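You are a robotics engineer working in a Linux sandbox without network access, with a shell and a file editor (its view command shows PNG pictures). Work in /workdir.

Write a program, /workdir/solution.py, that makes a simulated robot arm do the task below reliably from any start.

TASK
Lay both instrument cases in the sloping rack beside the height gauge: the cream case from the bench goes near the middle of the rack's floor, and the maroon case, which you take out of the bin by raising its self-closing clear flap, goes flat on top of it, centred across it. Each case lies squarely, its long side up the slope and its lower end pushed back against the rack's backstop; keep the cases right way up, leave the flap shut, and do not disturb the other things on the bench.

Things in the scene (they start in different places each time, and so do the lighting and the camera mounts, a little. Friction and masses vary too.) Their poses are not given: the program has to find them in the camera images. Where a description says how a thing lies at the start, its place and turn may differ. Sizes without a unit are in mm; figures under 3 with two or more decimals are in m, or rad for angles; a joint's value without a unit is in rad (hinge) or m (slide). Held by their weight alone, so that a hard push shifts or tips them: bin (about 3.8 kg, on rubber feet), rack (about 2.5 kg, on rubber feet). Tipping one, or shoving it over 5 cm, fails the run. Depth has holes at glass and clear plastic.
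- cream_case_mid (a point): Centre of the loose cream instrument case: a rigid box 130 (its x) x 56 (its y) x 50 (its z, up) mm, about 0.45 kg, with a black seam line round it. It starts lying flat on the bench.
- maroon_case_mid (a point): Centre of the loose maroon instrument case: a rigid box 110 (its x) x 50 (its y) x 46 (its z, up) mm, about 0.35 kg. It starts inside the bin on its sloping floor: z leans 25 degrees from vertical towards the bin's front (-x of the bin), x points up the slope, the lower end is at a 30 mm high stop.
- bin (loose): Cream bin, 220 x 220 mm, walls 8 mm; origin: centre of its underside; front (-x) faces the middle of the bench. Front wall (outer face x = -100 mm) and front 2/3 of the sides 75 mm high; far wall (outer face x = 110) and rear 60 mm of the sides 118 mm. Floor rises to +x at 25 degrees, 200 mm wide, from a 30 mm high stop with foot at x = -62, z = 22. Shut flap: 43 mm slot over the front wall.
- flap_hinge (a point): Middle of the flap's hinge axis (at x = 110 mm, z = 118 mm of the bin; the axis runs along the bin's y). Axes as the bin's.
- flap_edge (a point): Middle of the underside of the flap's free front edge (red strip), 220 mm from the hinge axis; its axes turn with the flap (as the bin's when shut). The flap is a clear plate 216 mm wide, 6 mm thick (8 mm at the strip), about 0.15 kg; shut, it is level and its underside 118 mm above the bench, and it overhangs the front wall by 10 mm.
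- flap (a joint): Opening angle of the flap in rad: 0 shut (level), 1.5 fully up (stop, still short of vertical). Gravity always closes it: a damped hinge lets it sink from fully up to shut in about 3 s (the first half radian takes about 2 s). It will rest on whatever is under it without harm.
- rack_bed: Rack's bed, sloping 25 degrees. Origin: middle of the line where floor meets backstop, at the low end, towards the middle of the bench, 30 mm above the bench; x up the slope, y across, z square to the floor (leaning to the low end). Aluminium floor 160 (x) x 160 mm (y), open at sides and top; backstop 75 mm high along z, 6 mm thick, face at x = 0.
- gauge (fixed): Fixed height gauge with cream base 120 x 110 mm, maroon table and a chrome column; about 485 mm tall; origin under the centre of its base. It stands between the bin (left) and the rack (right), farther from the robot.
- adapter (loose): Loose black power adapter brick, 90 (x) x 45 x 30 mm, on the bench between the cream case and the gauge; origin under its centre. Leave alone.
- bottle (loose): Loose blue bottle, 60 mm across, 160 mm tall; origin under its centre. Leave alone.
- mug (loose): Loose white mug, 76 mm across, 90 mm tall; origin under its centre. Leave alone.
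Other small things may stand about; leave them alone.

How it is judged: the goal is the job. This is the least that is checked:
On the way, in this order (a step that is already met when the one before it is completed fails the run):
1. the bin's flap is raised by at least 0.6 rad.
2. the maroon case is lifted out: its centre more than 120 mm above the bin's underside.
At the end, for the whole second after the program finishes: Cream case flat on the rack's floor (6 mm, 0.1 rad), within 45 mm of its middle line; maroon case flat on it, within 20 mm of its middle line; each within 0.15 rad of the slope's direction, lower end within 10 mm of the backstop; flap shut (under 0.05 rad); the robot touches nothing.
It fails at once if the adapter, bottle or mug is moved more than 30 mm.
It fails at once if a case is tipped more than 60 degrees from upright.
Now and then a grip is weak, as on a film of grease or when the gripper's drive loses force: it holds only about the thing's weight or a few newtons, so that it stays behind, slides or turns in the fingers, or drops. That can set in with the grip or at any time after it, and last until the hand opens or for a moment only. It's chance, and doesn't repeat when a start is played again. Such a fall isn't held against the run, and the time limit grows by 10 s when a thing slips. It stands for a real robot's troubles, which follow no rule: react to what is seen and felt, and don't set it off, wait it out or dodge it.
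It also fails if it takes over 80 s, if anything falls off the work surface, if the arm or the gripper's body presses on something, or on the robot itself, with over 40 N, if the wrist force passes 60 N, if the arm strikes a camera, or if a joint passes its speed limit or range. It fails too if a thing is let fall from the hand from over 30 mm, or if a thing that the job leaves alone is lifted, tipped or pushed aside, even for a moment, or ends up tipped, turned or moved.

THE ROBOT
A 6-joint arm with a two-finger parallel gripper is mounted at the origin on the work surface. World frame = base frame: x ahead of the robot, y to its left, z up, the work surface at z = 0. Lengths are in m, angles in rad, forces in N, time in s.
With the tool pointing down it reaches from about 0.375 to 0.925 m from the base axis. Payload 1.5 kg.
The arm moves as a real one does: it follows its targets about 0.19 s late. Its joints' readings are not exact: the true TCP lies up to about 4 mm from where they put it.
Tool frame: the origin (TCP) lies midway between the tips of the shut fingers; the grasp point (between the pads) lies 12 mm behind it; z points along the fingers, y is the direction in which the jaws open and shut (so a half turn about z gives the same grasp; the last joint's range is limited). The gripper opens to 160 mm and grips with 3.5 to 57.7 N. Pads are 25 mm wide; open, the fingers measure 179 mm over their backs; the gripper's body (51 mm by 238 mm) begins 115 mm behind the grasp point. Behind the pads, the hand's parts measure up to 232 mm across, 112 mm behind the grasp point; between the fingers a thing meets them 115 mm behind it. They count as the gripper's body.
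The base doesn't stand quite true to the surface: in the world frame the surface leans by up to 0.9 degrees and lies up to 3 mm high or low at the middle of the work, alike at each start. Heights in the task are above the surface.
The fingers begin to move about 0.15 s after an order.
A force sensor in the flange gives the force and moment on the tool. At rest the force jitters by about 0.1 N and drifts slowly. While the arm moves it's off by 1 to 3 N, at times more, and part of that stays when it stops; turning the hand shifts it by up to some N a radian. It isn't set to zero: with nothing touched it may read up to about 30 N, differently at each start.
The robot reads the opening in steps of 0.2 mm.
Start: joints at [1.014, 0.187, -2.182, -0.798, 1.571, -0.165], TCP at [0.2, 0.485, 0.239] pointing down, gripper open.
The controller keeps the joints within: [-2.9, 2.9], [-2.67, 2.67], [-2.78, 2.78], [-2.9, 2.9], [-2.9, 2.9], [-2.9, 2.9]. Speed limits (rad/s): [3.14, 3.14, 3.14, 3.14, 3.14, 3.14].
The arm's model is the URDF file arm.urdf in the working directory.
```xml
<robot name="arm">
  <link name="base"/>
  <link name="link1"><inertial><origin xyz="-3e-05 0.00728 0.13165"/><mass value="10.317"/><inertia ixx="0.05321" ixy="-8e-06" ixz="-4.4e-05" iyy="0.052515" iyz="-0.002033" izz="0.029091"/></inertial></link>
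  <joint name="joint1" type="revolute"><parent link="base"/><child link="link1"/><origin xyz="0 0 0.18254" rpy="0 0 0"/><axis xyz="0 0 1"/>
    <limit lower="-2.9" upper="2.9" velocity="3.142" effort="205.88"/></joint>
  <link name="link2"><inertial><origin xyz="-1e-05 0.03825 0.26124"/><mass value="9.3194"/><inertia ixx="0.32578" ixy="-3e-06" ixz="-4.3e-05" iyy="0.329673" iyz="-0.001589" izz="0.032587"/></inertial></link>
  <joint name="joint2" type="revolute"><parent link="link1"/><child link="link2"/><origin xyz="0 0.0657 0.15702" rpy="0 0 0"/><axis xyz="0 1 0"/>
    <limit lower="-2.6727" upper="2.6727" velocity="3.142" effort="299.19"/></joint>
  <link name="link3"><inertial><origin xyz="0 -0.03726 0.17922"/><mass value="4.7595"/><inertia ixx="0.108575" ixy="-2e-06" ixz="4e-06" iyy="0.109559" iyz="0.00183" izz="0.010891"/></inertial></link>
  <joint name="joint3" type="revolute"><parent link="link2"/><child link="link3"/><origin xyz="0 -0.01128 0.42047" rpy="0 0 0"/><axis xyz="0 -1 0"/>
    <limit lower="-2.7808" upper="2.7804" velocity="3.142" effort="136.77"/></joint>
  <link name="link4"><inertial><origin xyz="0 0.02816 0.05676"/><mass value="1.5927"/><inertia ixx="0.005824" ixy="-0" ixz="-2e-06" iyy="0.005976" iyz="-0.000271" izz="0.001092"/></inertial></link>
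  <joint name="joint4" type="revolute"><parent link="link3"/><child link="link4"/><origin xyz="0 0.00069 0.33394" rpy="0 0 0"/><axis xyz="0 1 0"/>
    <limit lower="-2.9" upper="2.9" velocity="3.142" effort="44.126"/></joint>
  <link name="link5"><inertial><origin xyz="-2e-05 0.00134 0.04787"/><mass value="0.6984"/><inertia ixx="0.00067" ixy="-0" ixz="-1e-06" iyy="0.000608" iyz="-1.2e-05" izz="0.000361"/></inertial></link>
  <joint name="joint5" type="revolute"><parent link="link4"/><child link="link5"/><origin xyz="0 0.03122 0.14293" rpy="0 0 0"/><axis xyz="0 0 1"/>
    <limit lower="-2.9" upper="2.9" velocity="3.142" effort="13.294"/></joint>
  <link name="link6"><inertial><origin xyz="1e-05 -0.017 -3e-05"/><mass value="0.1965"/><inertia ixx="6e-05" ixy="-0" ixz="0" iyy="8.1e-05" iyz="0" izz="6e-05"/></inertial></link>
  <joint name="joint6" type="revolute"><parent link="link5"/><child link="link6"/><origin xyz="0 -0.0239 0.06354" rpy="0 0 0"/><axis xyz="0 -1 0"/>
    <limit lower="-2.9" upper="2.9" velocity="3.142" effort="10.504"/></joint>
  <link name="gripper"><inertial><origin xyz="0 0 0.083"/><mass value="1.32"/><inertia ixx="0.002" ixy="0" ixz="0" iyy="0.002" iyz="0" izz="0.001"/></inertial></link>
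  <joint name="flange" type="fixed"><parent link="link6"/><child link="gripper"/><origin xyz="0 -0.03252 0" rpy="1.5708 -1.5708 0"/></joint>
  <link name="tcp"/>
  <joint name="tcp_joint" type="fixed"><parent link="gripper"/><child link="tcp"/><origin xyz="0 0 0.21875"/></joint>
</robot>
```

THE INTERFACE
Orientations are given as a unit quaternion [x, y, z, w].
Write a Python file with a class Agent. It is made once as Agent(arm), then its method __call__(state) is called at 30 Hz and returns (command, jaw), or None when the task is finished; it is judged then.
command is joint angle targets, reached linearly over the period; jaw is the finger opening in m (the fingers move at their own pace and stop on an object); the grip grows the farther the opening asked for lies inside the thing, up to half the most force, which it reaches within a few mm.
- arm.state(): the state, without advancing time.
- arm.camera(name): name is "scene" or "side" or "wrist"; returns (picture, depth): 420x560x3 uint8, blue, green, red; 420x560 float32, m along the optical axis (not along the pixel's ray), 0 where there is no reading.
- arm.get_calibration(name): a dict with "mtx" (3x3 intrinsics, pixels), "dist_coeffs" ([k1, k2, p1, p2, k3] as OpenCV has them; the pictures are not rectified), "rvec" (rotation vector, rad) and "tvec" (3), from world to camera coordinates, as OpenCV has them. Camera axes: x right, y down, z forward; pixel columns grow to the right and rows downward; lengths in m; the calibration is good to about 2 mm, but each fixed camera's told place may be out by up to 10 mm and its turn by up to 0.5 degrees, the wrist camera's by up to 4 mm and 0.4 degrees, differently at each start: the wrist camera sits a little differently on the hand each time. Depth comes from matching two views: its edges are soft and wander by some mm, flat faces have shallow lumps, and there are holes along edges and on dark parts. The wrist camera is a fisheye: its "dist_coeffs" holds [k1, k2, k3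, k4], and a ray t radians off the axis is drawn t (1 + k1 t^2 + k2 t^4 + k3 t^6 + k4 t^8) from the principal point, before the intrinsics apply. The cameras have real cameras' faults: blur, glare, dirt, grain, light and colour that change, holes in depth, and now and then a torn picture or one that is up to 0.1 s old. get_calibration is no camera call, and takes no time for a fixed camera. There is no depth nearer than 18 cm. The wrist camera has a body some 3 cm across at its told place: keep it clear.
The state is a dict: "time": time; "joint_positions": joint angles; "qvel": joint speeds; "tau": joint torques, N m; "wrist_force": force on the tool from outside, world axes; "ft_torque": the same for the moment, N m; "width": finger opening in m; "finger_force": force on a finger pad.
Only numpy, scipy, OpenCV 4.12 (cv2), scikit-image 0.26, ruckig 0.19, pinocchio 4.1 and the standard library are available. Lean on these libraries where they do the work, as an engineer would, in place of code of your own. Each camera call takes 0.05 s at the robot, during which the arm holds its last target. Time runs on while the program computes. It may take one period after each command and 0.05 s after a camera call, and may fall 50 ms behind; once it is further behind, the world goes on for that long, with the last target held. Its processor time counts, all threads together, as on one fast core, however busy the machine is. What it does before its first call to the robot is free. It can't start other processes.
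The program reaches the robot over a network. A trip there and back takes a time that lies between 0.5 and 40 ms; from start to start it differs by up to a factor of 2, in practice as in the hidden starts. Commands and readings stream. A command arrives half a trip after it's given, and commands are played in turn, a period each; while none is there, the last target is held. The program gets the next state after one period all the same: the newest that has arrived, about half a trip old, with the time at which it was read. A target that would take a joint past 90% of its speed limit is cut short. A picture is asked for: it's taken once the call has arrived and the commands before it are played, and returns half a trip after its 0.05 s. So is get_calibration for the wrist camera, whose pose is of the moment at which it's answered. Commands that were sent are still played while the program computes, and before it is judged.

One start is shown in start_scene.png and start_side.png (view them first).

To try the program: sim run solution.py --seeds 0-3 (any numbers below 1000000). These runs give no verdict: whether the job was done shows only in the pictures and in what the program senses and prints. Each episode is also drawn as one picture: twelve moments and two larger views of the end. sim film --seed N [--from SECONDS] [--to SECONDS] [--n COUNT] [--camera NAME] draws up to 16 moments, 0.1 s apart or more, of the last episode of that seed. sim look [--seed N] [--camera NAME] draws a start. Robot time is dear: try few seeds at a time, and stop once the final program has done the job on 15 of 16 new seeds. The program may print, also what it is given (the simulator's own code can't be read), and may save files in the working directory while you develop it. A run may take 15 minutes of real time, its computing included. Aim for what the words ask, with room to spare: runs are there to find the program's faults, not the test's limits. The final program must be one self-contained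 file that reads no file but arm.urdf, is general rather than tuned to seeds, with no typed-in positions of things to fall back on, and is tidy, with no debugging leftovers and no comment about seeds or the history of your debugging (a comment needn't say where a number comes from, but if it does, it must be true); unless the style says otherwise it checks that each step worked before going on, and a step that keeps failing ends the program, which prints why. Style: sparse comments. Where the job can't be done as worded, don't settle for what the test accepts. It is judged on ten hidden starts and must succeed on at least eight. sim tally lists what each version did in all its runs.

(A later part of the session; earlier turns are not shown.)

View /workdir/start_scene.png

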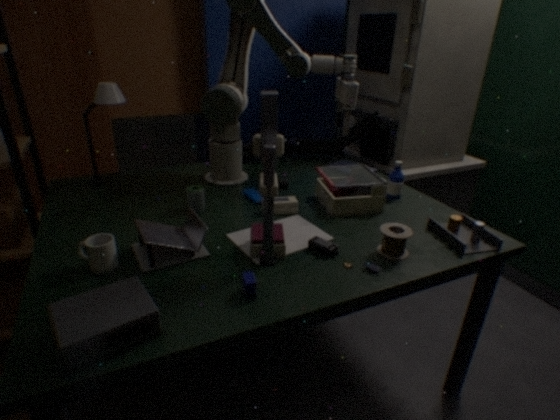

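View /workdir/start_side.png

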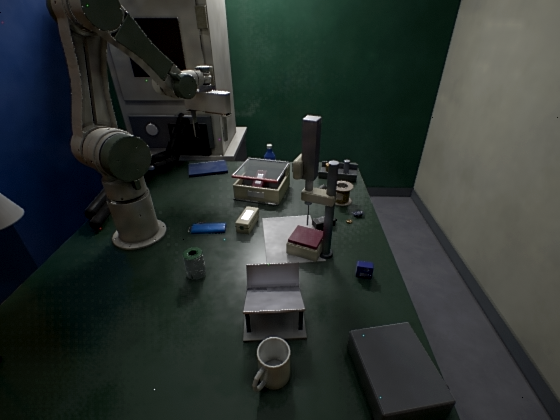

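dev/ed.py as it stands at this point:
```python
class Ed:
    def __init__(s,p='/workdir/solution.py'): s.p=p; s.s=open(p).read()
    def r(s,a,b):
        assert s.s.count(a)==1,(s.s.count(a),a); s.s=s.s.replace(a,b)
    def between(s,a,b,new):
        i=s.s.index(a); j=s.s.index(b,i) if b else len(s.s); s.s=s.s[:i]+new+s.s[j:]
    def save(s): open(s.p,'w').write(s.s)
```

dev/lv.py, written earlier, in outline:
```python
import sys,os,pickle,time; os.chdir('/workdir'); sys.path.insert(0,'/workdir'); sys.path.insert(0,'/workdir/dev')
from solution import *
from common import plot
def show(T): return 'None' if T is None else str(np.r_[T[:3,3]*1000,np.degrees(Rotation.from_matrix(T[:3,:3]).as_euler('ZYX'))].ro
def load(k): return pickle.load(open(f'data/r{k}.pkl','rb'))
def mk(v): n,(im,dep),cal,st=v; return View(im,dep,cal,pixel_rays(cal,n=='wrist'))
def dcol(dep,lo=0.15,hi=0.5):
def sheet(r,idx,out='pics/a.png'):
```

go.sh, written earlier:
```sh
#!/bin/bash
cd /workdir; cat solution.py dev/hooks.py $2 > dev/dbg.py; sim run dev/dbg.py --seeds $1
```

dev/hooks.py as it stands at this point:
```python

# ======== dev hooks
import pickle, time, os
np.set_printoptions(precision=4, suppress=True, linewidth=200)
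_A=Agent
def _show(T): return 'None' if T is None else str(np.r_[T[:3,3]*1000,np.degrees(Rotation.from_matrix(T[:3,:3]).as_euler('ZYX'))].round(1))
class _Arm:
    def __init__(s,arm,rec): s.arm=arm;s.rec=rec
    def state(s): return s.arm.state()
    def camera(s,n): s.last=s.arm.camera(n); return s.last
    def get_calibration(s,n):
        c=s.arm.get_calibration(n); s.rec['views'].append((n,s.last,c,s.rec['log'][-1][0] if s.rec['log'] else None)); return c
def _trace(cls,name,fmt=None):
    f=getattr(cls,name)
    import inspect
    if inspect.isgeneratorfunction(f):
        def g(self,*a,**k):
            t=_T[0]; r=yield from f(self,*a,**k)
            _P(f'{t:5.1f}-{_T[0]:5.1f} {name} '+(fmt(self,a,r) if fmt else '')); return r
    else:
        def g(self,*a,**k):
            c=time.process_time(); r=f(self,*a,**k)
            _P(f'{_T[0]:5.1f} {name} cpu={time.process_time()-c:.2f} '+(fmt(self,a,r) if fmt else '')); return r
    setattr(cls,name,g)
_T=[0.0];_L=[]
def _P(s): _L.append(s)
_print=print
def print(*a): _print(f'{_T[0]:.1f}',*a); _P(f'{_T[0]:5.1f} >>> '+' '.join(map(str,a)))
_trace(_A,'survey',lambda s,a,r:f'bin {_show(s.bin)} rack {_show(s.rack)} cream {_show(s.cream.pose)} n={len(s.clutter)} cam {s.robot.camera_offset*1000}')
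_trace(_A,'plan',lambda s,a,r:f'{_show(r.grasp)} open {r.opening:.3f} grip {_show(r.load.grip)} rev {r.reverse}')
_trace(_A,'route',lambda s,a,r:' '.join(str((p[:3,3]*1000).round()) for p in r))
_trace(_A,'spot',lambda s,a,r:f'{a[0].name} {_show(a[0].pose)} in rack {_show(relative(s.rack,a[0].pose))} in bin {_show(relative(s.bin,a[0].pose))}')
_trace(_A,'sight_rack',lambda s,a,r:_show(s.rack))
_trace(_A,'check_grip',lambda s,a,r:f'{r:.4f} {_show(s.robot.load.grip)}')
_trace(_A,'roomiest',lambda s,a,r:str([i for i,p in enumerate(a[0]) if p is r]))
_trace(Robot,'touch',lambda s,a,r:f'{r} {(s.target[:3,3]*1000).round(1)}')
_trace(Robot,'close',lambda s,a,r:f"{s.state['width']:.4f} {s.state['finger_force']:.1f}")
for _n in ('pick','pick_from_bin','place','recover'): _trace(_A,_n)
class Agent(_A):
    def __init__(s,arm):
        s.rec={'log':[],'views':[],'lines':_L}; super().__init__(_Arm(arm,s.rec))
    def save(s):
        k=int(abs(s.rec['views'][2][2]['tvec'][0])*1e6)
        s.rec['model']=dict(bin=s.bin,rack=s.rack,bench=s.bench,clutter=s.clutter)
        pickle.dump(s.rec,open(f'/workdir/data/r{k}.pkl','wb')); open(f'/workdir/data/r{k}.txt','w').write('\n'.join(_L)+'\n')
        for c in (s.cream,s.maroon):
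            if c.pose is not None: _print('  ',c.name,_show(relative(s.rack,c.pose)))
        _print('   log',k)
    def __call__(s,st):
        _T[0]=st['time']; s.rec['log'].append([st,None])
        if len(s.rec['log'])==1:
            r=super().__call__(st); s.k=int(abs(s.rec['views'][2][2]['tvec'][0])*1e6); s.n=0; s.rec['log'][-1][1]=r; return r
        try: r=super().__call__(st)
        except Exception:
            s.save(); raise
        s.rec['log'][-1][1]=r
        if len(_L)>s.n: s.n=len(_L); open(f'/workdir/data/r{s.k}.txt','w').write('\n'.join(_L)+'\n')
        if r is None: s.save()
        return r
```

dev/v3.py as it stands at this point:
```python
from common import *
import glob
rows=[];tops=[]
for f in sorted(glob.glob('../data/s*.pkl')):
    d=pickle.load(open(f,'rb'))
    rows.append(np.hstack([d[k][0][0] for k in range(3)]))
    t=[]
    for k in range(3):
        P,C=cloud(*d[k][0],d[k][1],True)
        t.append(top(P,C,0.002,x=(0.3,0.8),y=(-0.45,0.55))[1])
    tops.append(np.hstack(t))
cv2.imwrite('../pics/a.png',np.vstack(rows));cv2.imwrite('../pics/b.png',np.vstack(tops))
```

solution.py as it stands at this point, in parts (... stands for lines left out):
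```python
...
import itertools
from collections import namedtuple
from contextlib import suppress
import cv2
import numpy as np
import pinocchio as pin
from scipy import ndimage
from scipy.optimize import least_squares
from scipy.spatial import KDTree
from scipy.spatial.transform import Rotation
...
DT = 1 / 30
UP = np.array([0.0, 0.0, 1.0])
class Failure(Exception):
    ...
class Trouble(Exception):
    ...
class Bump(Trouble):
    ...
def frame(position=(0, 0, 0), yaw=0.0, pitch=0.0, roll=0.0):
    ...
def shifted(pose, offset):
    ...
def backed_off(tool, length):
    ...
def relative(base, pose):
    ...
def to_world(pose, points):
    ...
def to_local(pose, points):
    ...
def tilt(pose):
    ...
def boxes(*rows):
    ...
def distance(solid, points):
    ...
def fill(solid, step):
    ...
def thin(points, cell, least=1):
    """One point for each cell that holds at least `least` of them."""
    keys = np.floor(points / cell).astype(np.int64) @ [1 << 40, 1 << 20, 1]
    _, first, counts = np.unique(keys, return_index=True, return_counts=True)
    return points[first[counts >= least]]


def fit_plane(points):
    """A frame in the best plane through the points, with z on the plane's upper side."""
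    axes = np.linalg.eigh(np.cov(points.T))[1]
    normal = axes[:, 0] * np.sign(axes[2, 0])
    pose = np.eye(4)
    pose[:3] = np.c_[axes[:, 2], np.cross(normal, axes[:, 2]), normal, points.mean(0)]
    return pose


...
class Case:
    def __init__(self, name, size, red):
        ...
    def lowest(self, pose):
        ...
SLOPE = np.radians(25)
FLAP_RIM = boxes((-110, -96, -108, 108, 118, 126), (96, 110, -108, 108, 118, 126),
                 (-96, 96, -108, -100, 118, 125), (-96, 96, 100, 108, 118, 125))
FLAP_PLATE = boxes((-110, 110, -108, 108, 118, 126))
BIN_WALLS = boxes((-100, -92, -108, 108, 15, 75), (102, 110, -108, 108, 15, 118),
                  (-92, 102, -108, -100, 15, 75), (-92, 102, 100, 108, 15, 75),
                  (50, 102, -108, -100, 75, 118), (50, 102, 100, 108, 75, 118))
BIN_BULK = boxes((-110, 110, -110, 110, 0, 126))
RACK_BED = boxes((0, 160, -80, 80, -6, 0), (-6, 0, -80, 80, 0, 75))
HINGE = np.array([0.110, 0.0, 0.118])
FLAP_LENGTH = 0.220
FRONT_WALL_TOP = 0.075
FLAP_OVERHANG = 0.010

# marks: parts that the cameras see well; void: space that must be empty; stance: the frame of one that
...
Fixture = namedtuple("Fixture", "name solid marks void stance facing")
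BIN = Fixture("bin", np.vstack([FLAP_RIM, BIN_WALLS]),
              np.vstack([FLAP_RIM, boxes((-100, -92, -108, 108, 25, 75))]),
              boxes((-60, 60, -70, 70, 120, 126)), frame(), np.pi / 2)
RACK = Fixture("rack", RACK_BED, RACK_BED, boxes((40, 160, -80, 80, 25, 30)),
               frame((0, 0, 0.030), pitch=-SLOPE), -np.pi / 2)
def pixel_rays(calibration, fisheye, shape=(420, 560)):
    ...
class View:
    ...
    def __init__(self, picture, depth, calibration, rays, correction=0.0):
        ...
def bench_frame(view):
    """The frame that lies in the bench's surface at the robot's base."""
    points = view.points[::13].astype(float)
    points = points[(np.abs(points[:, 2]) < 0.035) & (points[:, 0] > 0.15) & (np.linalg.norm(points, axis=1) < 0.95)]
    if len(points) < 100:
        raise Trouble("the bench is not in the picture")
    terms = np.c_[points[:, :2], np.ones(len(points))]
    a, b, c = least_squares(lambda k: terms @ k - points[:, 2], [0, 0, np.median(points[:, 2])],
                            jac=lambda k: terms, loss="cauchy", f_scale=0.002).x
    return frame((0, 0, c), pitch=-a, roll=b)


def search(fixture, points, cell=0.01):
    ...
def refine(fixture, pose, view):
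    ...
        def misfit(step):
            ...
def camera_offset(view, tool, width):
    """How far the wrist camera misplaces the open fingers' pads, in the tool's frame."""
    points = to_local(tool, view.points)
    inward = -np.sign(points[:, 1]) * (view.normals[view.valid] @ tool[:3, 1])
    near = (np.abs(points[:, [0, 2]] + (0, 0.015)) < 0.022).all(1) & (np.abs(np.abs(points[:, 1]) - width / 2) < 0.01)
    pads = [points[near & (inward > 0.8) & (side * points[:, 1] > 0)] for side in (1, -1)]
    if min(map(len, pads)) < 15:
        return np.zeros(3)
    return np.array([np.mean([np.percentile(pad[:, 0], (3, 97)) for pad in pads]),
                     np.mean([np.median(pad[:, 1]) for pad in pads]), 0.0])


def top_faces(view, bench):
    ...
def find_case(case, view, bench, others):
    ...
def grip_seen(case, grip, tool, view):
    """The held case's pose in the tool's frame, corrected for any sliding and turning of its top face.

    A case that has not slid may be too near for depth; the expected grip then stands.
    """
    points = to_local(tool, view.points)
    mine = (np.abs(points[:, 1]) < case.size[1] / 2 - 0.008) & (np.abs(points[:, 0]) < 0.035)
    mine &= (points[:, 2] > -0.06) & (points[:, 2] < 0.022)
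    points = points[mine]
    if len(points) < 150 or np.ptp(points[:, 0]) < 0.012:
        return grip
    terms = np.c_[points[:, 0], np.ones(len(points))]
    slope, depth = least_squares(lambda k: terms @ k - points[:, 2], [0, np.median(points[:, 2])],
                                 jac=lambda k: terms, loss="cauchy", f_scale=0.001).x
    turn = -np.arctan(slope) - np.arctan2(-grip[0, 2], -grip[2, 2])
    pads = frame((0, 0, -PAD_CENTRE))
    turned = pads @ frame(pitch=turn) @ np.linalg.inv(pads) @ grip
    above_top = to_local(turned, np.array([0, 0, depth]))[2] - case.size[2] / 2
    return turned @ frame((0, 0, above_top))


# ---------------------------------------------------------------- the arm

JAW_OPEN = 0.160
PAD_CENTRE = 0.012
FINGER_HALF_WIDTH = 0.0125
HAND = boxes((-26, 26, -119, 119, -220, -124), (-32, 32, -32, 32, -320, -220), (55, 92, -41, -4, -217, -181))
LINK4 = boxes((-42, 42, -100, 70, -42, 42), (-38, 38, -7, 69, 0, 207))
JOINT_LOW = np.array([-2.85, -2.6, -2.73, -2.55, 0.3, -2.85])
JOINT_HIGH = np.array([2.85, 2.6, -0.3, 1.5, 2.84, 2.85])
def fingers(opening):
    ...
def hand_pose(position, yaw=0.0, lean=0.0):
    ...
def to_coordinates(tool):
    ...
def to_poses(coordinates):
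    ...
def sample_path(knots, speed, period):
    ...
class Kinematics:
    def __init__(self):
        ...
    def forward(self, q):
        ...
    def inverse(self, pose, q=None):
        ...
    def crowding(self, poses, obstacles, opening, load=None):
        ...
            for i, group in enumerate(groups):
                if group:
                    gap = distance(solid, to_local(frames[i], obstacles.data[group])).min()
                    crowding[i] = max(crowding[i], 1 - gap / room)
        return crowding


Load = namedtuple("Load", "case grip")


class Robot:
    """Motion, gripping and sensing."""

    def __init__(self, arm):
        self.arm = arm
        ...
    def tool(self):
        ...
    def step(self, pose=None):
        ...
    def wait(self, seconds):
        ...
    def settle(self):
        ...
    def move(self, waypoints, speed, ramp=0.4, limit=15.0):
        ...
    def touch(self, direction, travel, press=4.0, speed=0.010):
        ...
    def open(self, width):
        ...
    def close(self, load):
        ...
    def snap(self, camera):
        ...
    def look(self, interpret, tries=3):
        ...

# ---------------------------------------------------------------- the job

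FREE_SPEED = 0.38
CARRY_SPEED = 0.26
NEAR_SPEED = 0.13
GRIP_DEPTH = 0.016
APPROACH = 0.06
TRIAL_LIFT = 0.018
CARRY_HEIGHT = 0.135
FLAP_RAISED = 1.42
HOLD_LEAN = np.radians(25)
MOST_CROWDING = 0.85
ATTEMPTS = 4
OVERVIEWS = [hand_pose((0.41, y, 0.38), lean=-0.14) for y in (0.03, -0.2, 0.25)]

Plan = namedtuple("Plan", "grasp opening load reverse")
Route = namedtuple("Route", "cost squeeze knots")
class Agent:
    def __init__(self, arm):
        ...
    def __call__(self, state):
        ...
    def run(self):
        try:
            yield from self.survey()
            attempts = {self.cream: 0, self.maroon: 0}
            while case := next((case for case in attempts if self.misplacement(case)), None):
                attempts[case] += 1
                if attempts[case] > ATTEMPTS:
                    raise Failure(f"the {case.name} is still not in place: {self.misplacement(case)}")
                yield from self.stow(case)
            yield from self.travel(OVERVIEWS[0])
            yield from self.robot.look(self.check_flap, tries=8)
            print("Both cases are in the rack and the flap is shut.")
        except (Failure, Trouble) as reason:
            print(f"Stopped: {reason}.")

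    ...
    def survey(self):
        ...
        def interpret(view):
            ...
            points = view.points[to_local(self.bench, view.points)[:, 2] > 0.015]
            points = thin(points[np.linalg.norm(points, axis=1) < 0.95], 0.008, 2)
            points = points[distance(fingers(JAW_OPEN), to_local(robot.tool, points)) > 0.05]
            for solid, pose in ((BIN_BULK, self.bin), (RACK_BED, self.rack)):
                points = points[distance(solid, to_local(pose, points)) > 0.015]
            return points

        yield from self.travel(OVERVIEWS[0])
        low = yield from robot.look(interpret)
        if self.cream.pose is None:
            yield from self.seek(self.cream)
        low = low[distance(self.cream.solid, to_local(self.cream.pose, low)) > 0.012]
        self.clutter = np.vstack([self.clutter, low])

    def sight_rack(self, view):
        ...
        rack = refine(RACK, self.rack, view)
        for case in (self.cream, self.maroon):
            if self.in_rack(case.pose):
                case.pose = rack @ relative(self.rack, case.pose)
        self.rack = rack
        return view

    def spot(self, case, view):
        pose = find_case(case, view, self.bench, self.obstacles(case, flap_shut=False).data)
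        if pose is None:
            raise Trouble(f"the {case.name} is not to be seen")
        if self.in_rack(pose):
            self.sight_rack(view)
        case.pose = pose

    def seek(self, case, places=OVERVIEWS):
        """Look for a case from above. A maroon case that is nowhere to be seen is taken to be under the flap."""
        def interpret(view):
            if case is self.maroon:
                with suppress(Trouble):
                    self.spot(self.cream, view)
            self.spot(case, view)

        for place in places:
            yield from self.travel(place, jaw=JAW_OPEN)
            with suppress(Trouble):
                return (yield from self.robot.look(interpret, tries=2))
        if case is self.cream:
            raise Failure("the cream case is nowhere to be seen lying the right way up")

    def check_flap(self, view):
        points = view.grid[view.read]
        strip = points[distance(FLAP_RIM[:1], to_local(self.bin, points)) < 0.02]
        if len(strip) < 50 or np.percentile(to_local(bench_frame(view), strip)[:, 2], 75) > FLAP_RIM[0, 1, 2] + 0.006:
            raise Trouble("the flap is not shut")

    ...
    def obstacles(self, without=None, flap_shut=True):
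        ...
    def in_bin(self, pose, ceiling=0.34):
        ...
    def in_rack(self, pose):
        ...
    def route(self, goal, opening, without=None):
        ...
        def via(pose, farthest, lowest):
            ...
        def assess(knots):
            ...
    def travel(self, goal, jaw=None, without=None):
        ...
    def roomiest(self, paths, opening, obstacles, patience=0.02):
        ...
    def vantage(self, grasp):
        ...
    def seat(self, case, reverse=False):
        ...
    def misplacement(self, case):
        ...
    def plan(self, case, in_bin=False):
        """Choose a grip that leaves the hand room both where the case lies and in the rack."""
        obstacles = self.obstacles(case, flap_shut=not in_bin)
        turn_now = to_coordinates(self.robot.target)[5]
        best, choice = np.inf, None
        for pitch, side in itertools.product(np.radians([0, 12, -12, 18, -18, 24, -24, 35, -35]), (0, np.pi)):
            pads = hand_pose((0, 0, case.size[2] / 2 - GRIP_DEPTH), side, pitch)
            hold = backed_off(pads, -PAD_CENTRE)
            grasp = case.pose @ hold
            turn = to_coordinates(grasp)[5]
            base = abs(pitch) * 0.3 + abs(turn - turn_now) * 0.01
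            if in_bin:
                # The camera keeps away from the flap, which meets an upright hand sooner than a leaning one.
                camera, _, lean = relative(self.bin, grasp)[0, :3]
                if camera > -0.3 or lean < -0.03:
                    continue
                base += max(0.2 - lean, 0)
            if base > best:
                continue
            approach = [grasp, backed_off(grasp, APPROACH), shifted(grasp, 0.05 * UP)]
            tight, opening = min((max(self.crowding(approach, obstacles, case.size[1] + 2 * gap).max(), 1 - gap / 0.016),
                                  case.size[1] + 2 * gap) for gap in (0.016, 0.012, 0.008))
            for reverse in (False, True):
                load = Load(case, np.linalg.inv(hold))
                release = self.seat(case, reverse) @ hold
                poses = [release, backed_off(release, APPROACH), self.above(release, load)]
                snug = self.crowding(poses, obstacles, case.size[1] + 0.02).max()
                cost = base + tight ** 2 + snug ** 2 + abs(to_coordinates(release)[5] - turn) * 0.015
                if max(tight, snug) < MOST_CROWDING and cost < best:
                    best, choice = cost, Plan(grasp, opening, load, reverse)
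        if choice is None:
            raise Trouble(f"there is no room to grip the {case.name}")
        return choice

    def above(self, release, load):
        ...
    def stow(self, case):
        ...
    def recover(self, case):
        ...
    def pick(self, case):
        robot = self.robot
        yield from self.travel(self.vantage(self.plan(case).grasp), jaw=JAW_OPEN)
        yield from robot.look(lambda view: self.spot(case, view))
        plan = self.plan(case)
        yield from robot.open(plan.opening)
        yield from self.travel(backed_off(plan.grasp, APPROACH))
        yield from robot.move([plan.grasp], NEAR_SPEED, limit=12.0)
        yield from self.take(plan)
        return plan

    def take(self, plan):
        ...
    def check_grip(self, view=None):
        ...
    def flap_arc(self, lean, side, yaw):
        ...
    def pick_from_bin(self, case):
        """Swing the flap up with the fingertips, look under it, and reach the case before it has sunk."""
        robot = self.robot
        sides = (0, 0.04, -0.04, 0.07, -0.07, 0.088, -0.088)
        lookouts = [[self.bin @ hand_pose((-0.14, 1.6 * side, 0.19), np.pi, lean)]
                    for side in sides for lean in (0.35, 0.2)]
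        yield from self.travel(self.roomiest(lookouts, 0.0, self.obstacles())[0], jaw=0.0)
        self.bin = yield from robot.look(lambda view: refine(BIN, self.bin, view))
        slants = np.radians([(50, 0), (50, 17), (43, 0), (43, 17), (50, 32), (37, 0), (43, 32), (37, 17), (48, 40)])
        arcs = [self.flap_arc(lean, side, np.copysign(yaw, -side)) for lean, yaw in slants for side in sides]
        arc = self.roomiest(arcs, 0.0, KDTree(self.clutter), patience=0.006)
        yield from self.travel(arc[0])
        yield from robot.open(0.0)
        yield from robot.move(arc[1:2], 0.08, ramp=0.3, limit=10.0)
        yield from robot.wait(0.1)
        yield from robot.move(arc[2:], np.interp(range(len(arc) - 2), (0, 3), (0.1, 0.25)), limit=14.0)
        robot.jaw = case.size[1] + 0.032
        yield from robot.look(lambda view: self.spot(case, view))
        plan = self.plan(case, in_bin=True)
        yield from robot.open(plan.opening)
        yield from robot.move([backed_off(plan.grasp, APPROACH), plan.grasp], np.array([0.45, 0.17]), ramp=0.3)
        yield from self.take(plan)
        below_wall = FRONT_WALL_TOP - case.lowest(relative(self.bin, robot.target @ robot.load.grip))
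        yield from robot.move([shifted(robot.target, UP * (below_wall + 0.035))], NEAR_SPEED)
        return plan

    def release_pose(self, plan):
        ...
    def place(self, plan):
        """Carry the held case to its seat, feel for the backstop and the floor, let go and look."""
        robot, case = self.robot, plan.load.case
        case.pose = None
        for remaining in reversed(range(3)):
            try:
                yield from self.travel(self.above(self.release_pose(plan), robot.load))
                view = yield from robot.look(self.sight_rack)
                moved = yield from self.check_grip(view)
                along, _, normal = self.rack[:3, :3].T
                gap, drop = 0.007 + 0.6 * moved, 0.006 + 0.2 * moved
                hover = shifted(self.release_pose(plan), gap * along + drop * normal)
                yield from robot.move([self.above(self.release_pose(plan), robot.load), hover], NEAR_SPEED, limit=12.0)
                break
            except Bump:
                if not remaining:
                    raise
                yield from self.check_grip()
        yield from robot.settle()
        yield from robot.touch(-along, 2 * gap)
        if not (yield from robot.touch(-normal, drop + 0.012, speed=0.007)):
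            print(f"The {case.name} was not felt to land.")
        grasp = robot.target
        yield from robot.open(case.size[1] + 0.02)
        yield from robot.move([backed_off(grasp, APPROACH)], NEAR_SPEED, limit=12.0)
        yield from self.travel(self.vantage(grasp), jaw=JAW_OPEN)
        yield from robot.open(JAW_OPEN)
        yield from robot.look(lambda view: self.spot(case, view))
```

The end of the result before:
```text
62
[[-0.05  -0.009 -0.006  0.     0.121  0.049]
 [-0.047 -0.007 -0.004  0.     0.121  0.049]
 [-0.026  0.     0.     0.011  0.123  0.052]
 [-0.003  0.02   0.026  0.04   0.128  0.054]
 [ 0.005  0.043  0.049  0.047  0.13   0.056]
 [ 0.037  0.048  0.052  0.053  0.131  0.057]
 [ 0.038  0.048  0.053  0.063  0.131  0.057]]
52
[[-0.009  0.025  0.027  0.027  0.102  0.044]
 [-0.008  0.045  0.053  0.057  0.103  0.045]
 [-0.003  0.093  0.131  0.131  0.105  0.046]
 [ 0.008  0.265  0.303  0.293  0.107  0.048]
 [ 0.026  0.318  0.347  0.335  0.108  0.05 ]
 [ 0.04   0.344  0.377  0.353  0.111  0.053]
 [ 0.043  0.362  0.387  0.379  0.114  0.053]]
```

```bash
cd /workdir; python3 - <<'E'
import sys; sys.path.insert(0,'dev')
from ed import Ed
e=Ed()
e.r("(red + green + blue), 75)","(red + green + blue), 90)")
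e.r('''    def __init__(self, name, size, red):
        self.name, self.red = name, red
''','''    def __init__(self, name, size, redness):
        self.name, self.redness = name, redness
''')
e.r("(redness > 0.14) == case.red and case.lowest(relative(bench, pose)) > -0.008\n                and","case.redness[0] < redness < case.redness[1]\n                and case.lowest(relative(bench, pose)) > -0.008\n                and")
e.r("red=False","redness=(-1.0, 0.13)");e.r("red=True","redness=(0.07, 1.0)")
e.save()
E
cat > dev/inject.py <<'E'

_B=Agent
class Agent(_B):
    """Dev only: lets go of a case at a chosen place, to exercise the recovery."""
    done=None
    def __call__(s,st):
        r=super().__call__(st)
        if r is None: return r
        ld=s.robot.load
        if ld and s.done is None:
            mode=MODES[s.k%len(MODES)] if not isinstance(MODES,dict) else MODES[s.k]
            P=s.robot.tool@ld.grip
            b=to_local(s.bin,P[:3,3]);k=to_local(s.rack,P[:3,3])
            hit={'cream_air':ld.case is s.cream and P[2,3]>0.12,
                 'cream_back':ld.case is s.cream and P[2,3]>0.12 and k[0]>0.03,
                 'wall':ld.case is s.maroon and b[0]<-0.03 and b[2]>0.11,
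                 'mid':ld.case is s.maroon and b[0]<-0.17,
                 'over':ld.case is s.maroon and k[0]>0.05 and abs(k[1])<0.02}[mode]
            if hit: s.done=st['time']; print('INJECT',mode)
        if s.done is not None and st['time']<s.done+0.25 and ld: return r[0],ld.case.size[1]+0.006
        return r
MODES={572622:'cream_air',583944:'wall',550667:'mid',548532:'over',571797:'cream_back',559773:'wall'}
E
cd dev; mv ../data/r* ../data/old/; ./go.sh 100-104 dev/inject.py
```

```text
seed 100: ran (54.95 s, 1.34 s of it while the program computed)
  peaks (forces smoothed over 0.04 s; joint_speed as a share of its limit): {'wrist_N': 10.45, 'joint_speed': 0.72}
  printed:
    9.5 INJECT cream_air
    10.1 Trying again: the cream case slipped out of the fingers.
    53.5 Both cases are in the rack and the flap is shut.
       cream case [  63.    -1.    25.2 -180.    -0.     0.1]
       maroon case [  55.9    3.4   73.  -179.7    0.    -0. ]
       log 572622
seed 101: stopped at 76.87 s: the program stopped with an error, or used up its computing time (76.87 s, 3.76 s of it while the program computed)
  peaks (forces smoothed over 0.04 s; joint_speed as a share of its limit): {'wrist_N': 9.02, 'joint_speed': 0.56}
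  printed:
    Traceback (most recent call last):
      File "/workdir/dev/dbg.py", line 998, in __call__
        r=super().__call__(st)
      File "/workdir/dev/dbg.py", line 990, in __call__
        if r is None: s.save()
                      ~~~~~~^^
      File "/workdir/dev/dbg.py", line 977, in save
        pickle.dump(s.rec,open(f'/workdir/data/r{k}.pkl','wb')); open(f'/workdir/data/r{k}.txt','w').write('\n'.join(_L)+'\n')
        ~~~~~~~~~~~^^^^^^^^^^^^^^^^^^^^^^^^^^^^^^^^^^^^^^^^^^^^
    OSError: [Errno 27] File too large
    28.2 INJECT wall
    28.8 Trying again: the maroon case slipped out of the fingers.
    42.2 Trying again: there is no room to grip the maroon case.
    55.7 Trying again: there is no room to grip the maroon case.
    69.3 Trying again: there is no room to grip the maroon case.
    76.8 Stopped: the maroon case is still not in place: it is not in the rack.
seed 102: ran (50.95 s, 1.42 s of it while the program computed)
  peaks (forces smoothed over 0.04 s; joint_speed as a share of its limit): {'wrist_N': 13.25, 'joint_speed': 0.76}
  printed:
    29.3 INJECT mid
    29.9 Trying again: the maroon case slipped out of the fingers.
    49.5 Both cases are in the rack and the flap is shut.
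       cream case [61.4 -3.  25.2  0.5  0.2 -0.5]
       maroon case [55.4 -3.1 73.4 -0.4 -0.   0.1]
       log 550667
seed 103: ran (36.28 s, 1.08 s of it while the program computed)
  peaks (forces smoothed over 0.04 s; joint_speed as a share of its limit): {'wrist_N': 7.21, 'joint_speed': 0.55}
  printed:
    30.5 INJECT over
    31.1 Trying again: the maroon case slipped out of the fingers.
    34.8 Both cases are in the rack and the flap is shut.
       cream case [  62.8   -1.5   25.4 -178.6    0.1   -0.1]
       maroon case [51.7 -5.  73.3 -0.1  0.2 -0.8]
       log 548532
seed 104: ran (38.0 s, 0.85 s of it while the program computed)
  peaks (forces smoothed over 0.04 s; joint_speed as a share of its limit): {'wrist_N': 8.86, 'joint_speed': 0.64}
  printed:
    10.0 INJECT cream_back
    10.6 Trying again: the cream case slipped out of the fingers.
    36.5 Both cases are in the rack and the flap is shut.
       cream case [  64.1  -19.5   25.1 -178.9   -0.3   -0.7]
       maroon case [  55.7  -18.1   73.2 -179.4   -0.     0. ]
       log 571797
seed 100 drawn, picture: /workdir/pics/film_52_100.png
seed 101 drawn, picture: /workdir/pics/film_52_101.png
seed 102 drawn, picture: /workdir/pics/film_52_102.png
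seed 103 drawn, picture: /workdir/pics/film_52_103.png
seed 104 drawn, picture: /workdir/pics/film_52_104.png
5 run
```

View /workdir/pics/film_52_101.png

```bash
cd /workdir; grep -A26 INJECT data/r583944.txt | cut -c1-220; ls -la data/r*pkl;  grep -B4 -A12 INJECT data/r572622.txt | cut -c1-220
```

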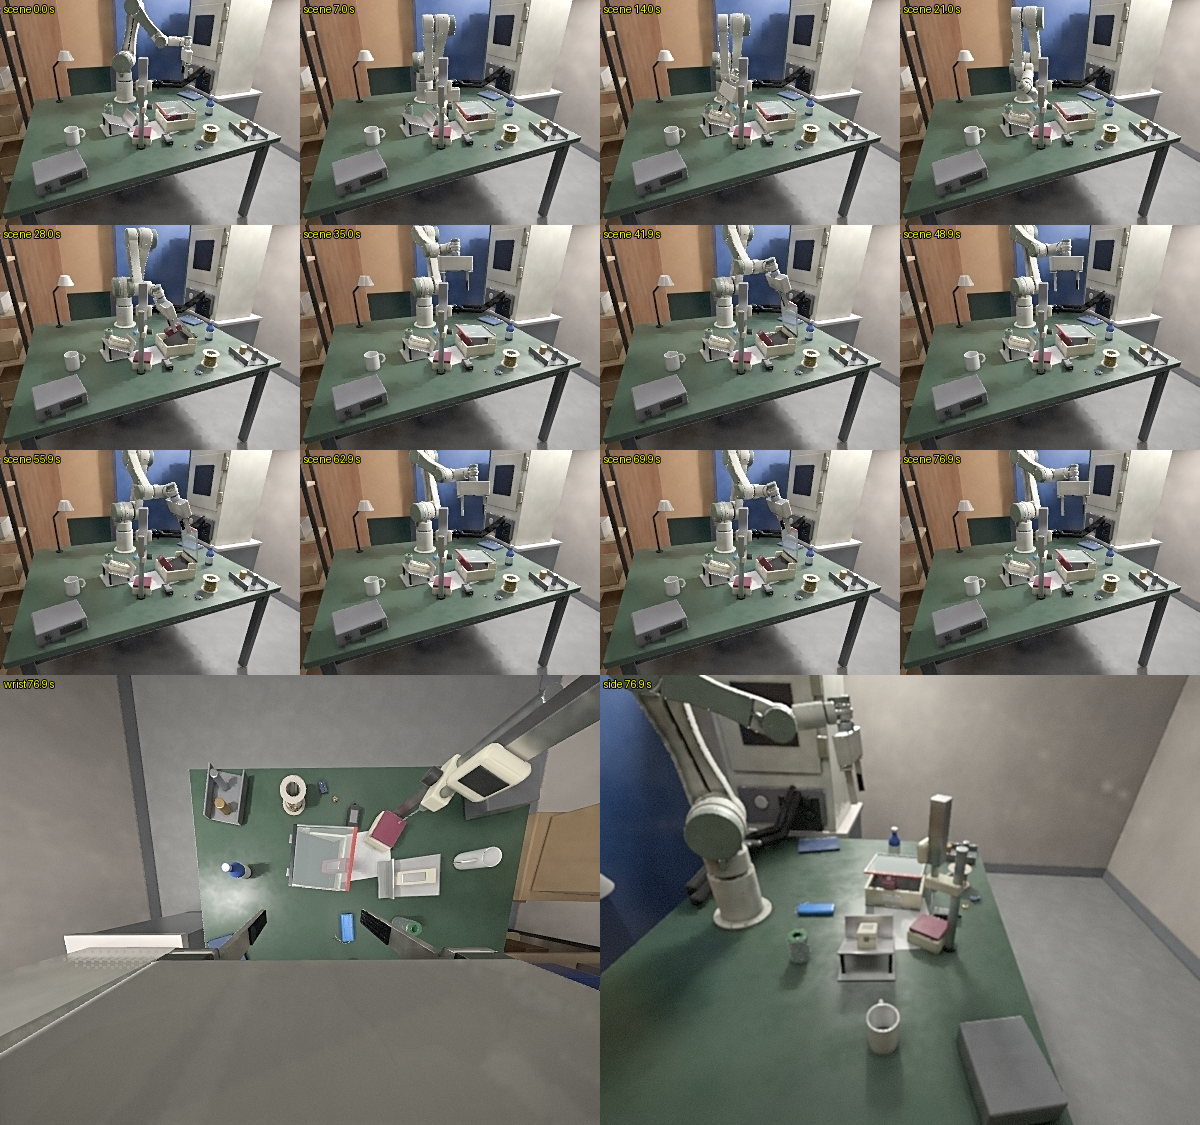

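```text
 28.2 >>> INJECT wall
 28.8 >>> Trying again: the maroon case slipped out of the fingers.
 29.9 route cpu=0.02 [470.  28. 179.] [440.  29. 280.] [410.  30. 380.] [410.  30. 380.]
 31.6 sight_rack cpu=0.02 [ 496.2 -131.9   36.6  -84.8  -25.5    0.5]
 31.6 spot cpu=0.04 cream case [ 496.9 -178.    86.5  -85.8  -25.5    0.8] in rack [63.  -3.3 25.2 -0.9  0.1 -0.2] in bin [-376.9   33.    79.5 -169.5  -25.    -0.3]
 31.8 sight_rack cpu=0.02 [ 497.9 -131.5   36.9  -85.1  -25.4    0.7]
 31.8 spot cpu=0.03 cream case [ 498.9 -178.    86.7  -86.8  -25.3    1. ] in rack [63.2 -2.7 25.1 -1.5  0.  -0.3] in bin [-376.7   31.    79.6 -170.4  -24.9   -0.1]
 31.8 route cpu=0.01 [410.  30. 380.] [410. -85. 380.] [ 410. -200.  380.] [ 410. -200.  380.]
 33.4 sight_rack cpu=0.02 [ 498.1 -132.7   36.8  -85.5  -25.8    0.8]
 33.4 spot cpu=0.03 cream case [ 498.9 -180.7   87.9  -86.5  -25.8    1.6] in rack [65.4 -2.7 25.2 -0.9 -0.   0.3] in bin [-379.3   30.7   80.8 -170.1  -25.3    0.5]
 33.6 sight_rack cpu=0.02 [ 498.6 -132.8   36.9  -85.3  -25.7    0.8]
 33.6 spot cpu=0.04 cream case [ 498.9 -180.8   87.9  -86.5  -25.5    1.3] in rack [65.3 -3.3 25.2 -1.1  0.2  0. ] in bin [-379.5   30.8   80.9 -170.2  -25.1    0.2]
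 33.6 route cpu=0.02 [ 410. -200.  380.] [410.  25. 380.] [410. 250. 380.] [410. 250. 380.]
 35.8 sight_rack cpu=0.02 [ 497.2 -129.    34.   -86.5  -25.2    0.9]
 35.8 spot cpu=0.04 cream case [ 497.4 -177.4   85.3  -84.5  -25.    -0.1] in rack [65.6 -2.3 25.9  1.8  0.2 -0.1] in bin [-376.2   32.6   78.3 -168.2  -24.5   -1.2]
 36.0 sight_rack cpu=0.02 [ 490.7 -130.6   34.   -84.7  -25.4    0.2]
 36.0 spot cpu=0.04 cream case [ 496.3 -177.9   84.9  -84.7  -24.7    0.3] in rack [64.8  1.2 25.5 -0.   0.7  0.1] in bin [-376.8   33.7   77.9 -168.4  -24.2   -0.8]
 28.8- 36.0 recover 
 36.0 roomiest cpu=0.00 [2]
 36.0 route cpu=0.02 [410. 250. 380.] [449. 156. 288.] [489.  62. 195.] [489.  62. 195.]
 37.9 roomiest cpu=0.00 [3]
 37.9 route cpu=0.03 [489.  62. 195.] [487.  66. 142.] [485.  71.  88.] [485.  71.  88.]
 42.2 spot cpu=0.02 maroon case [545.6 127.7  86.6 -96.9 -51.8   0.9] in rack [-205.2   78.9  155.4   -8.3  -26.8   -5.1] in bin [ -67.1   16.1   81.3 -179.8  -52.    -0.7]
 42.2 >>> Trying again: there is no room to grip the maroon case.
 43.0 route cpu=0.02 [550.  53. 324.] [480.  41. 352.] [410.  30. 380.] [410.  30. 380.]
 45.3 sight_rack cpu=0.02 [ 496.2 -132.    36.6  -84.4  -25.5    0.3]
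 45.3 spot cpu=0.03 cream case [ 498.5 -177.8   86.5   94.7   25.4    0. ] in rack [ 62.8  -2.1  25.4 179.1  -0.1   0.7] in bin [-375.7   31.8   82.7   11.    25.5    1.1]
-rw-r--r-- 1 agent agent 23579968 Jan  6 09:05 data/r548532.pkl
-rw-r--r-- 1 agent agent 28708236 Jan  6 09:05 data/r550667.pkl
-rw-r--r-- 1 agent agent 21958560 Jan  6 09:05 data/r571797.pkl
-rw-r--r-- 1 agent agent 28773813 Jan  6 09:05 data/r572622.pkl
-rw-r--r-- 1 agent agent 67108864 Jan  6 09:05 data/r583944.pkl
  7.1-  7.5 close 0.0559 28.8
  8.2-  8.4 check_grip 0.0044 [  -0.    -0.     1.3    0.    -0.1 -180. ]
  2.6-  8.4 pick 
  8.4 route cpu=0.05 [470. -68.  87.] [ 470. -173.  142.] [ 470. -277.  197.] [ 633. -277.  197.]
  9.5 >>> INJECT cream_air
 10.1 >>> Trying again: the cream case slipped out of the fingers.
 11.1 route cpu=0.02 [ 510. -277.  217.] [ 460. -124.  298.] [410.  30. 380.] [410.  30. 380.]
 13.0 spot cpu=0.01 cream case [ 478.4 -236.7   32.4  -94.5   -0.2    0.6] in rack [ -29.1 -132.4    6.3  -26.3   22.9  -10.4] in bin [-437.2  -96.2   26.1 -163.9   -0.1   -0.4]
 10.1- 13.0 recover 
 13.0 plan cpu=0.04 [ 478.5 -236.7   29.4   85.5    0.2  179.4] open 0.080 grip [ -0.  -0.  -3. 180.   0. 180.] rev False
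 13.0 roomiest cpu=0.00 [0]
 13.0 route cpu=0.02 [410.  30. 380.] [ 444. -103.  260.] [ 477. -236.  139.] [ 477. -236.  139.]
 15.1 spot cpu=0.02 cream case [ 480.4 -242.6   32.9   84.6    0.6   -1.1] in rack [ -23.4 -132.5    4.2  152.9  -22.3   10.3] in bin [-442.  -100.    26.6   15.2    0.5   -0.1]
 15.1 plan cpu=0.04 [ 480.6 -240.1   30.2   84.8  -11.4  178.9] open 0.080 grip [ -1.9  -0.   -3.2  -0.  -12.  180. ] rev True
 15.9 route cpu=0.01 [ 477. -236.  139.] [ 478. -244.  114.] [ 478. -252.   89.] [ 478. -252.   89.]
 17.6- 18.1 close 0.0559 28.8
 18.7- 19.0 check_grip 0.0009 [ -1.9  -0.   -3.2  -0.  -12.  180. ]
```

```bash
cd /workdir; python3 - <<'E'
import sys; sys.path.insert(0,'dev')
from ed import Ed
e=Ed()
e.between("    points = to_local(tool, view.points)\n    mine","# ---------------------------------------------------------------- the arm",'''    top = grip @ frame((0, 0, case.size[2] / 2))
    points = to_local(tool @ top, view.points)
    mine = distance(np.array([[(-0.035, -0.017, -0.032), (0.035, 0.017, 0.02)]]), points) == 0
    points = points[mine & (view.normals[view.valid] @ (tool @ top)[:3, 2] > 0.7)]
    if len(points) < 150 or np.ptp(points[:, 0]) < 0.012:
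        return grip
    slope, height = robust_fit(np.c_[points[:, 0], np.ones(len(points))], points[:, 2], 0.001)
    pads = grip.copy()
    pads[:3, 3] = 0, 0, -PAD_CENTRE
    turned = pads @ frame(pitch=-np.arctan(slope)) @ relative(pads, grip)
    slide = to_local(turned, to_world(top, height * UP))[2] - case.size[2] / 2
    return turned @ frame((0, 0, slide))


''')
e.between("    terms = np.c_[points[:, :2]","    return frame((0, 0, c)",'''    a, b, c = robust_fit(np.c_[points[:, :2], np.ones(len(points))], points[:, 2], 0.002)
''')
e.r('''def fit_plane(points):''','''def robust_fit(terms, values, scale):
    """Linear fit that ignores outliers; the last term is the constant."""
    start = np.r_[np.zeros(terms.shape[1] - 1), np.median(values)]
    return least_squares(lambda k: terms @ k - values, start, jac=lambda k: terms.copy(), loss="cauchy", f_scale=scale).x


def fit_plane(points):''')
e.r('''Load = namedtuple("Load", "case grip")
''','''class Load(namedtuple("Load", "case grip")):
    """A case and its pose in the tool's frame."""

    def clear_of(self, grasp):
        """The grasp drawn back until the fingertips are well behind the case."""
        return backed_off(grasp, 0.025 - self.case.lowest(self.grip))
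''')
e.r("APPROACH = 0.06\n","")
e.r("np.radians([0, 12, -12, 18, -18, 24, -24, 35, -35]), (0, np.pi)):","GRIP_PITCHES, (0, np.pi)):")
e.r("TRIAL_LIFT = 0.018\n","GRIP_PITCHES = np.radians([0, 12, -12, 18, -18, 24, -24, 35, -35, 45, -45, 55, -55, 62, -62])\nTRIAL_LIFT = 0.018\n")
e.r("            grasp = case.pose @ hold\n","            grasp, load = case.pose @ hold, Load(case, np.linalg.inv(hold))\n")
e.r("                load = Load(case, np.linalg.inv(hold))\n","")
e.r("[grasp, backed_off(grasp, APPROACH), shifted","[grasp, load.clear_of(grasp), shifted")
e.r("[release, backed_off(release, APPROACH),","[release, load.clear_of(release),")
e.r("self.travel(backed_off(plan.grasp, APPROACH))","self.travel(plan.load.clear_of(plan.grasp))")
e.r("[backed_off(plan.grasp, APPROACH), plan.grasp]","[plan.load.clear_of(plan.grasp), plan.grasp]")
e.r("[backed_off(grasp, APPROACH)], NEAR","[plan.load.clear_of(grasp)], NEAR")
e.r('''        self.bin = yield from robot.look(lambda view: refine(BIN, self.bin, view))
''','''        in_slot = yield from robot.look(self.sight_bin)
''')
e.r("KDTree(self.clutter), patience","KDTree(np.vstack([self.clutter, in_slot])), patience")
e.r('''    def spot(self''','''    def sight_bin(self, view):
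        """Refit the bin to a view; returns the points of anything that lies in the slot under the flap."""
        self.bin = refine(BIN, self.bin, view)
        return thin(view.points[distance(SLOT, to_local(self.bin, view.points)) == 0], 0.008, 6)

    def spot(self''')
e.r("RACK_BED = boxes","SLOT = boxes((-150, -70, -92, 92, 86, 108))\nRACK_BED = boxes")
e.r('''        yield from self.travel(OVERVIEWS[0])
        low = yield from robot.look(interpret)
''','''        low = yield from self.look_around(interpret)
''')
e.between("        for place in places:\n","    def check_flap",'''        try:
            yield from self.look_around(interpret, places)
        except Trouble:
            if case is self.cream:
                raise Failure("the cream case is nowhere to be seen lying the right way up") from None

    def look_around(self, interpret, places=OVERVIEWS):
        """What `interpret` makes of the view from the first place where it succeeds."""
        for place in places:
            yield from self.travel(place, jaw=JAW_OPEN)
            try:
                return (yield from self.robot.look(interpret, tries=2))
            except Trouble:
                if place is places[-1]:
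                    raise

''')
e.save()
h=Ed('/workdir/dev/hooks.py');h.r("s.rec['views'].append((n,s.last,c,","len(s.rec['views'])<34 and s.rec['views'].append((n,s.last,c,");h.save()
E
cd dev; cat > t9.py <<'E'
from lv import *
import glob
K=Kinematics();worst=[]
for f in glob.glob('data/r*.pkl')+glob.glob('data/old/r*.pkl'):
    try:r=pickle.load(open(f,'rb'))
    except Exception: continue
    for i,v in enumerate(r['views']):
        im,dep=v[1];g=im.astype(float).mean(2)
        d=np.abs(np.diff(g,axis=0)).mean(1);d=d/ndimage.median_filter(d,9)
        m=(dep[1:]>0)&(dep[:-1]>0);z=((np.abs(np.diff(dep,axis=0))>0.02*dep[1:])&m).mean(1);z=z-ndimage.median_filter(z,9)
        worst.append((round(d[5:-5].max(),1),round(z.max(),2),f,i,v[0],int(d[5:-5].argmax()+5),int(z.argmax())))
print(len(worst))
for w in sorted(worst)[-6:]:print(w)
for w in sorted(worst,key=lambda w:w[1])[-6:]:print(w)
t=[]
for w in sorted(worst)[-3:]:
    v=pickle.load(open(w[2],'rb'))['views'][w[3]];t.append(np.vstack([v[1][0],dcol(v[1][1],0.15,2 if v[0]!='wrist' else 0.6)]))
cv2.imwrite('pics/a.png',np.hstack(t))
# does the in-hand check recover a wrong expectation?
r=load(548532);c=Case('c',(130,56,50),None)
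for i in (5,6):
    v=r['views'][i];T=K.forward(v[3]['joint_positions']);V=mk(v)
    for p in (0,12,-12,24,-24):
      for dz in (0,0.012):
        hold=backed_off(hand_pose((0,0,0.025-GRIP_DEPTH-dz),0,np.radians(p)),-PAD_CENTRE)
        print(i,p,dz,show(grip_seen(c,np.linalg.inv(hold),T,V)))
E
python3 t9.py; grep check_grip ../data/r548532.txt
```

View /workdir/pics/a.png

```text
212
(np.float64(12.7), np.float64(0.08), 'data/old/r548532.pkl', 11, 'wrist', 183, 184)
(np.float64(14.6), np.float64(0.13), 'data/old/r573140.pkl', 8, 'wrist', 246, 256)
(np.float64(15.8), np.float64(0.13), 'data/old/r548532.pkl', 12, 'wrist', 153, 285)
(np.float64(17.2), np.float64(0.08), 'data/old/r559773.pkl', 8, 'wrist', 246, 252)
(np.float64(18.4), np.float64(0.09), 'data/old/r539425.pkl', 11, 'wrist', 406, 165)
(np.float64(35.7), np.float64(0.07), 'data/old/r559773.pkl', 0, 'wrist', 406, 348)
(np.float64(11.1), np.float64(0.18), 'data/old/r550667.pkl', 8, 'wrist', 235, 239)
(np.float64(9.3), np.float64(0.19), 'data/r550667.pkl', 8, 'wrist', 235, 249)
(np.float64(5.2), np.float64(0.19), 'data/old/r548532.pkl', 8, 'wrist', 240, 249)
(np.float64(3.3), np.float64(0.19), 'data/old/r571797.pkl', 10, 'wrist', 189, 201)
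(np.float64(6.8), np.float64(0.2), 'data/r572622.pkl', 11, 'wrist', 240, 240)
(np.float64(6.2), np.float64(0.21), 'data/old/r583944.pkl', 8, 'wrist', 240, 240)
5 0 0 [ -1.9  -0.   -3.   -0.  -12.  180. ]
5 0 0.012 [ -1.9  -0.   -3.   -0.  -12.  180. ]
5 12 0 [ -1.9  -0.   -3.   -0.  -12.  180. ]
5 12 0.012 [ -1.9  -0.   -3.   -0.  -12.  180. ]
5 -12 0 [ -1.9  -0.   -3.   -0.  -12.1 180. ]
5 -12 0.012 [ -1.9  -0.   -3.   -0.  -12.1 180. ]
5 24 0 [ -1.9  -0.   -3.   -0.  -12.  180. ]
5 24 0.012 [ -1.9  -0.   -3.   -0.  -11.9 180. ]
5 -24 0 [ -1.9  -0.   -3.   -0.  -12.2 180. ]
5 -24 0.012 [ -1.9  -0.   -3.   -0.  -12.2 180. ]
6 0 0 [ -1.9  -0.   -3.2  -0.  -12.  180. ]
6 0 0.012 [ -1.9  -0.   -3.2  -0.  -12.  180. ]
6 12 0 [ -1.9  -0.   -3.1  -0.  -11.9 180. ]
6 12 0.012 [ -1.9  -0.   -3.1  -0.  -11.9 180. ]
6 -12 0 [ -1.9  -0.   -3.2  -0.  -12.  180. ]
6 -12 0.012 [ -1.9  -0.   -3.2  -0.  -12.  180. ]
6 24 0 [ -1.9  -0.   -3.2  -0.  -12.  180. ]
6 24 0.012 [ -1.8  -0.   -3.1  -0.  -11.8 180. ]
6 -24 0 [ -1.9  -0.   -3.1  -0.  -12.1 180. ]
6 -24 0.012 [ -1.9  -0.   -3.1  -0.  -12.1 180. ]
  8.1-  8.4 check_grip 0.0001 [ -1.9  -0.   -3.2 180.   12.  180. ]
 11.2- 11.2 check_grip 0.0003 [ -1.9  -0.   -3.2 180.   12.  180. ]
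 26.9- 27.2 check_grip 0.0019 [ -0.  -0.  -5. 180.   0. 180.]
 31.0- 31.0 check_grip 0.0487 [ -0.9  -0.   42.7 180.    1.  180. ]
/workdir/dev/t9.py:9: RuntimeWarning: divide by zero encountered in divide
  d=np.abs(np.diff(g,axis=0)).mean(1);d=d/ndimage.median_filter(d,9)
/workdir/dev/t9.py:9: RuntimeWarning: invalid value encountered in divide
  d=np.abs(np.diff(g,axis=0)).mean(1);d=d/ndimage.median_filter(d,9)
```

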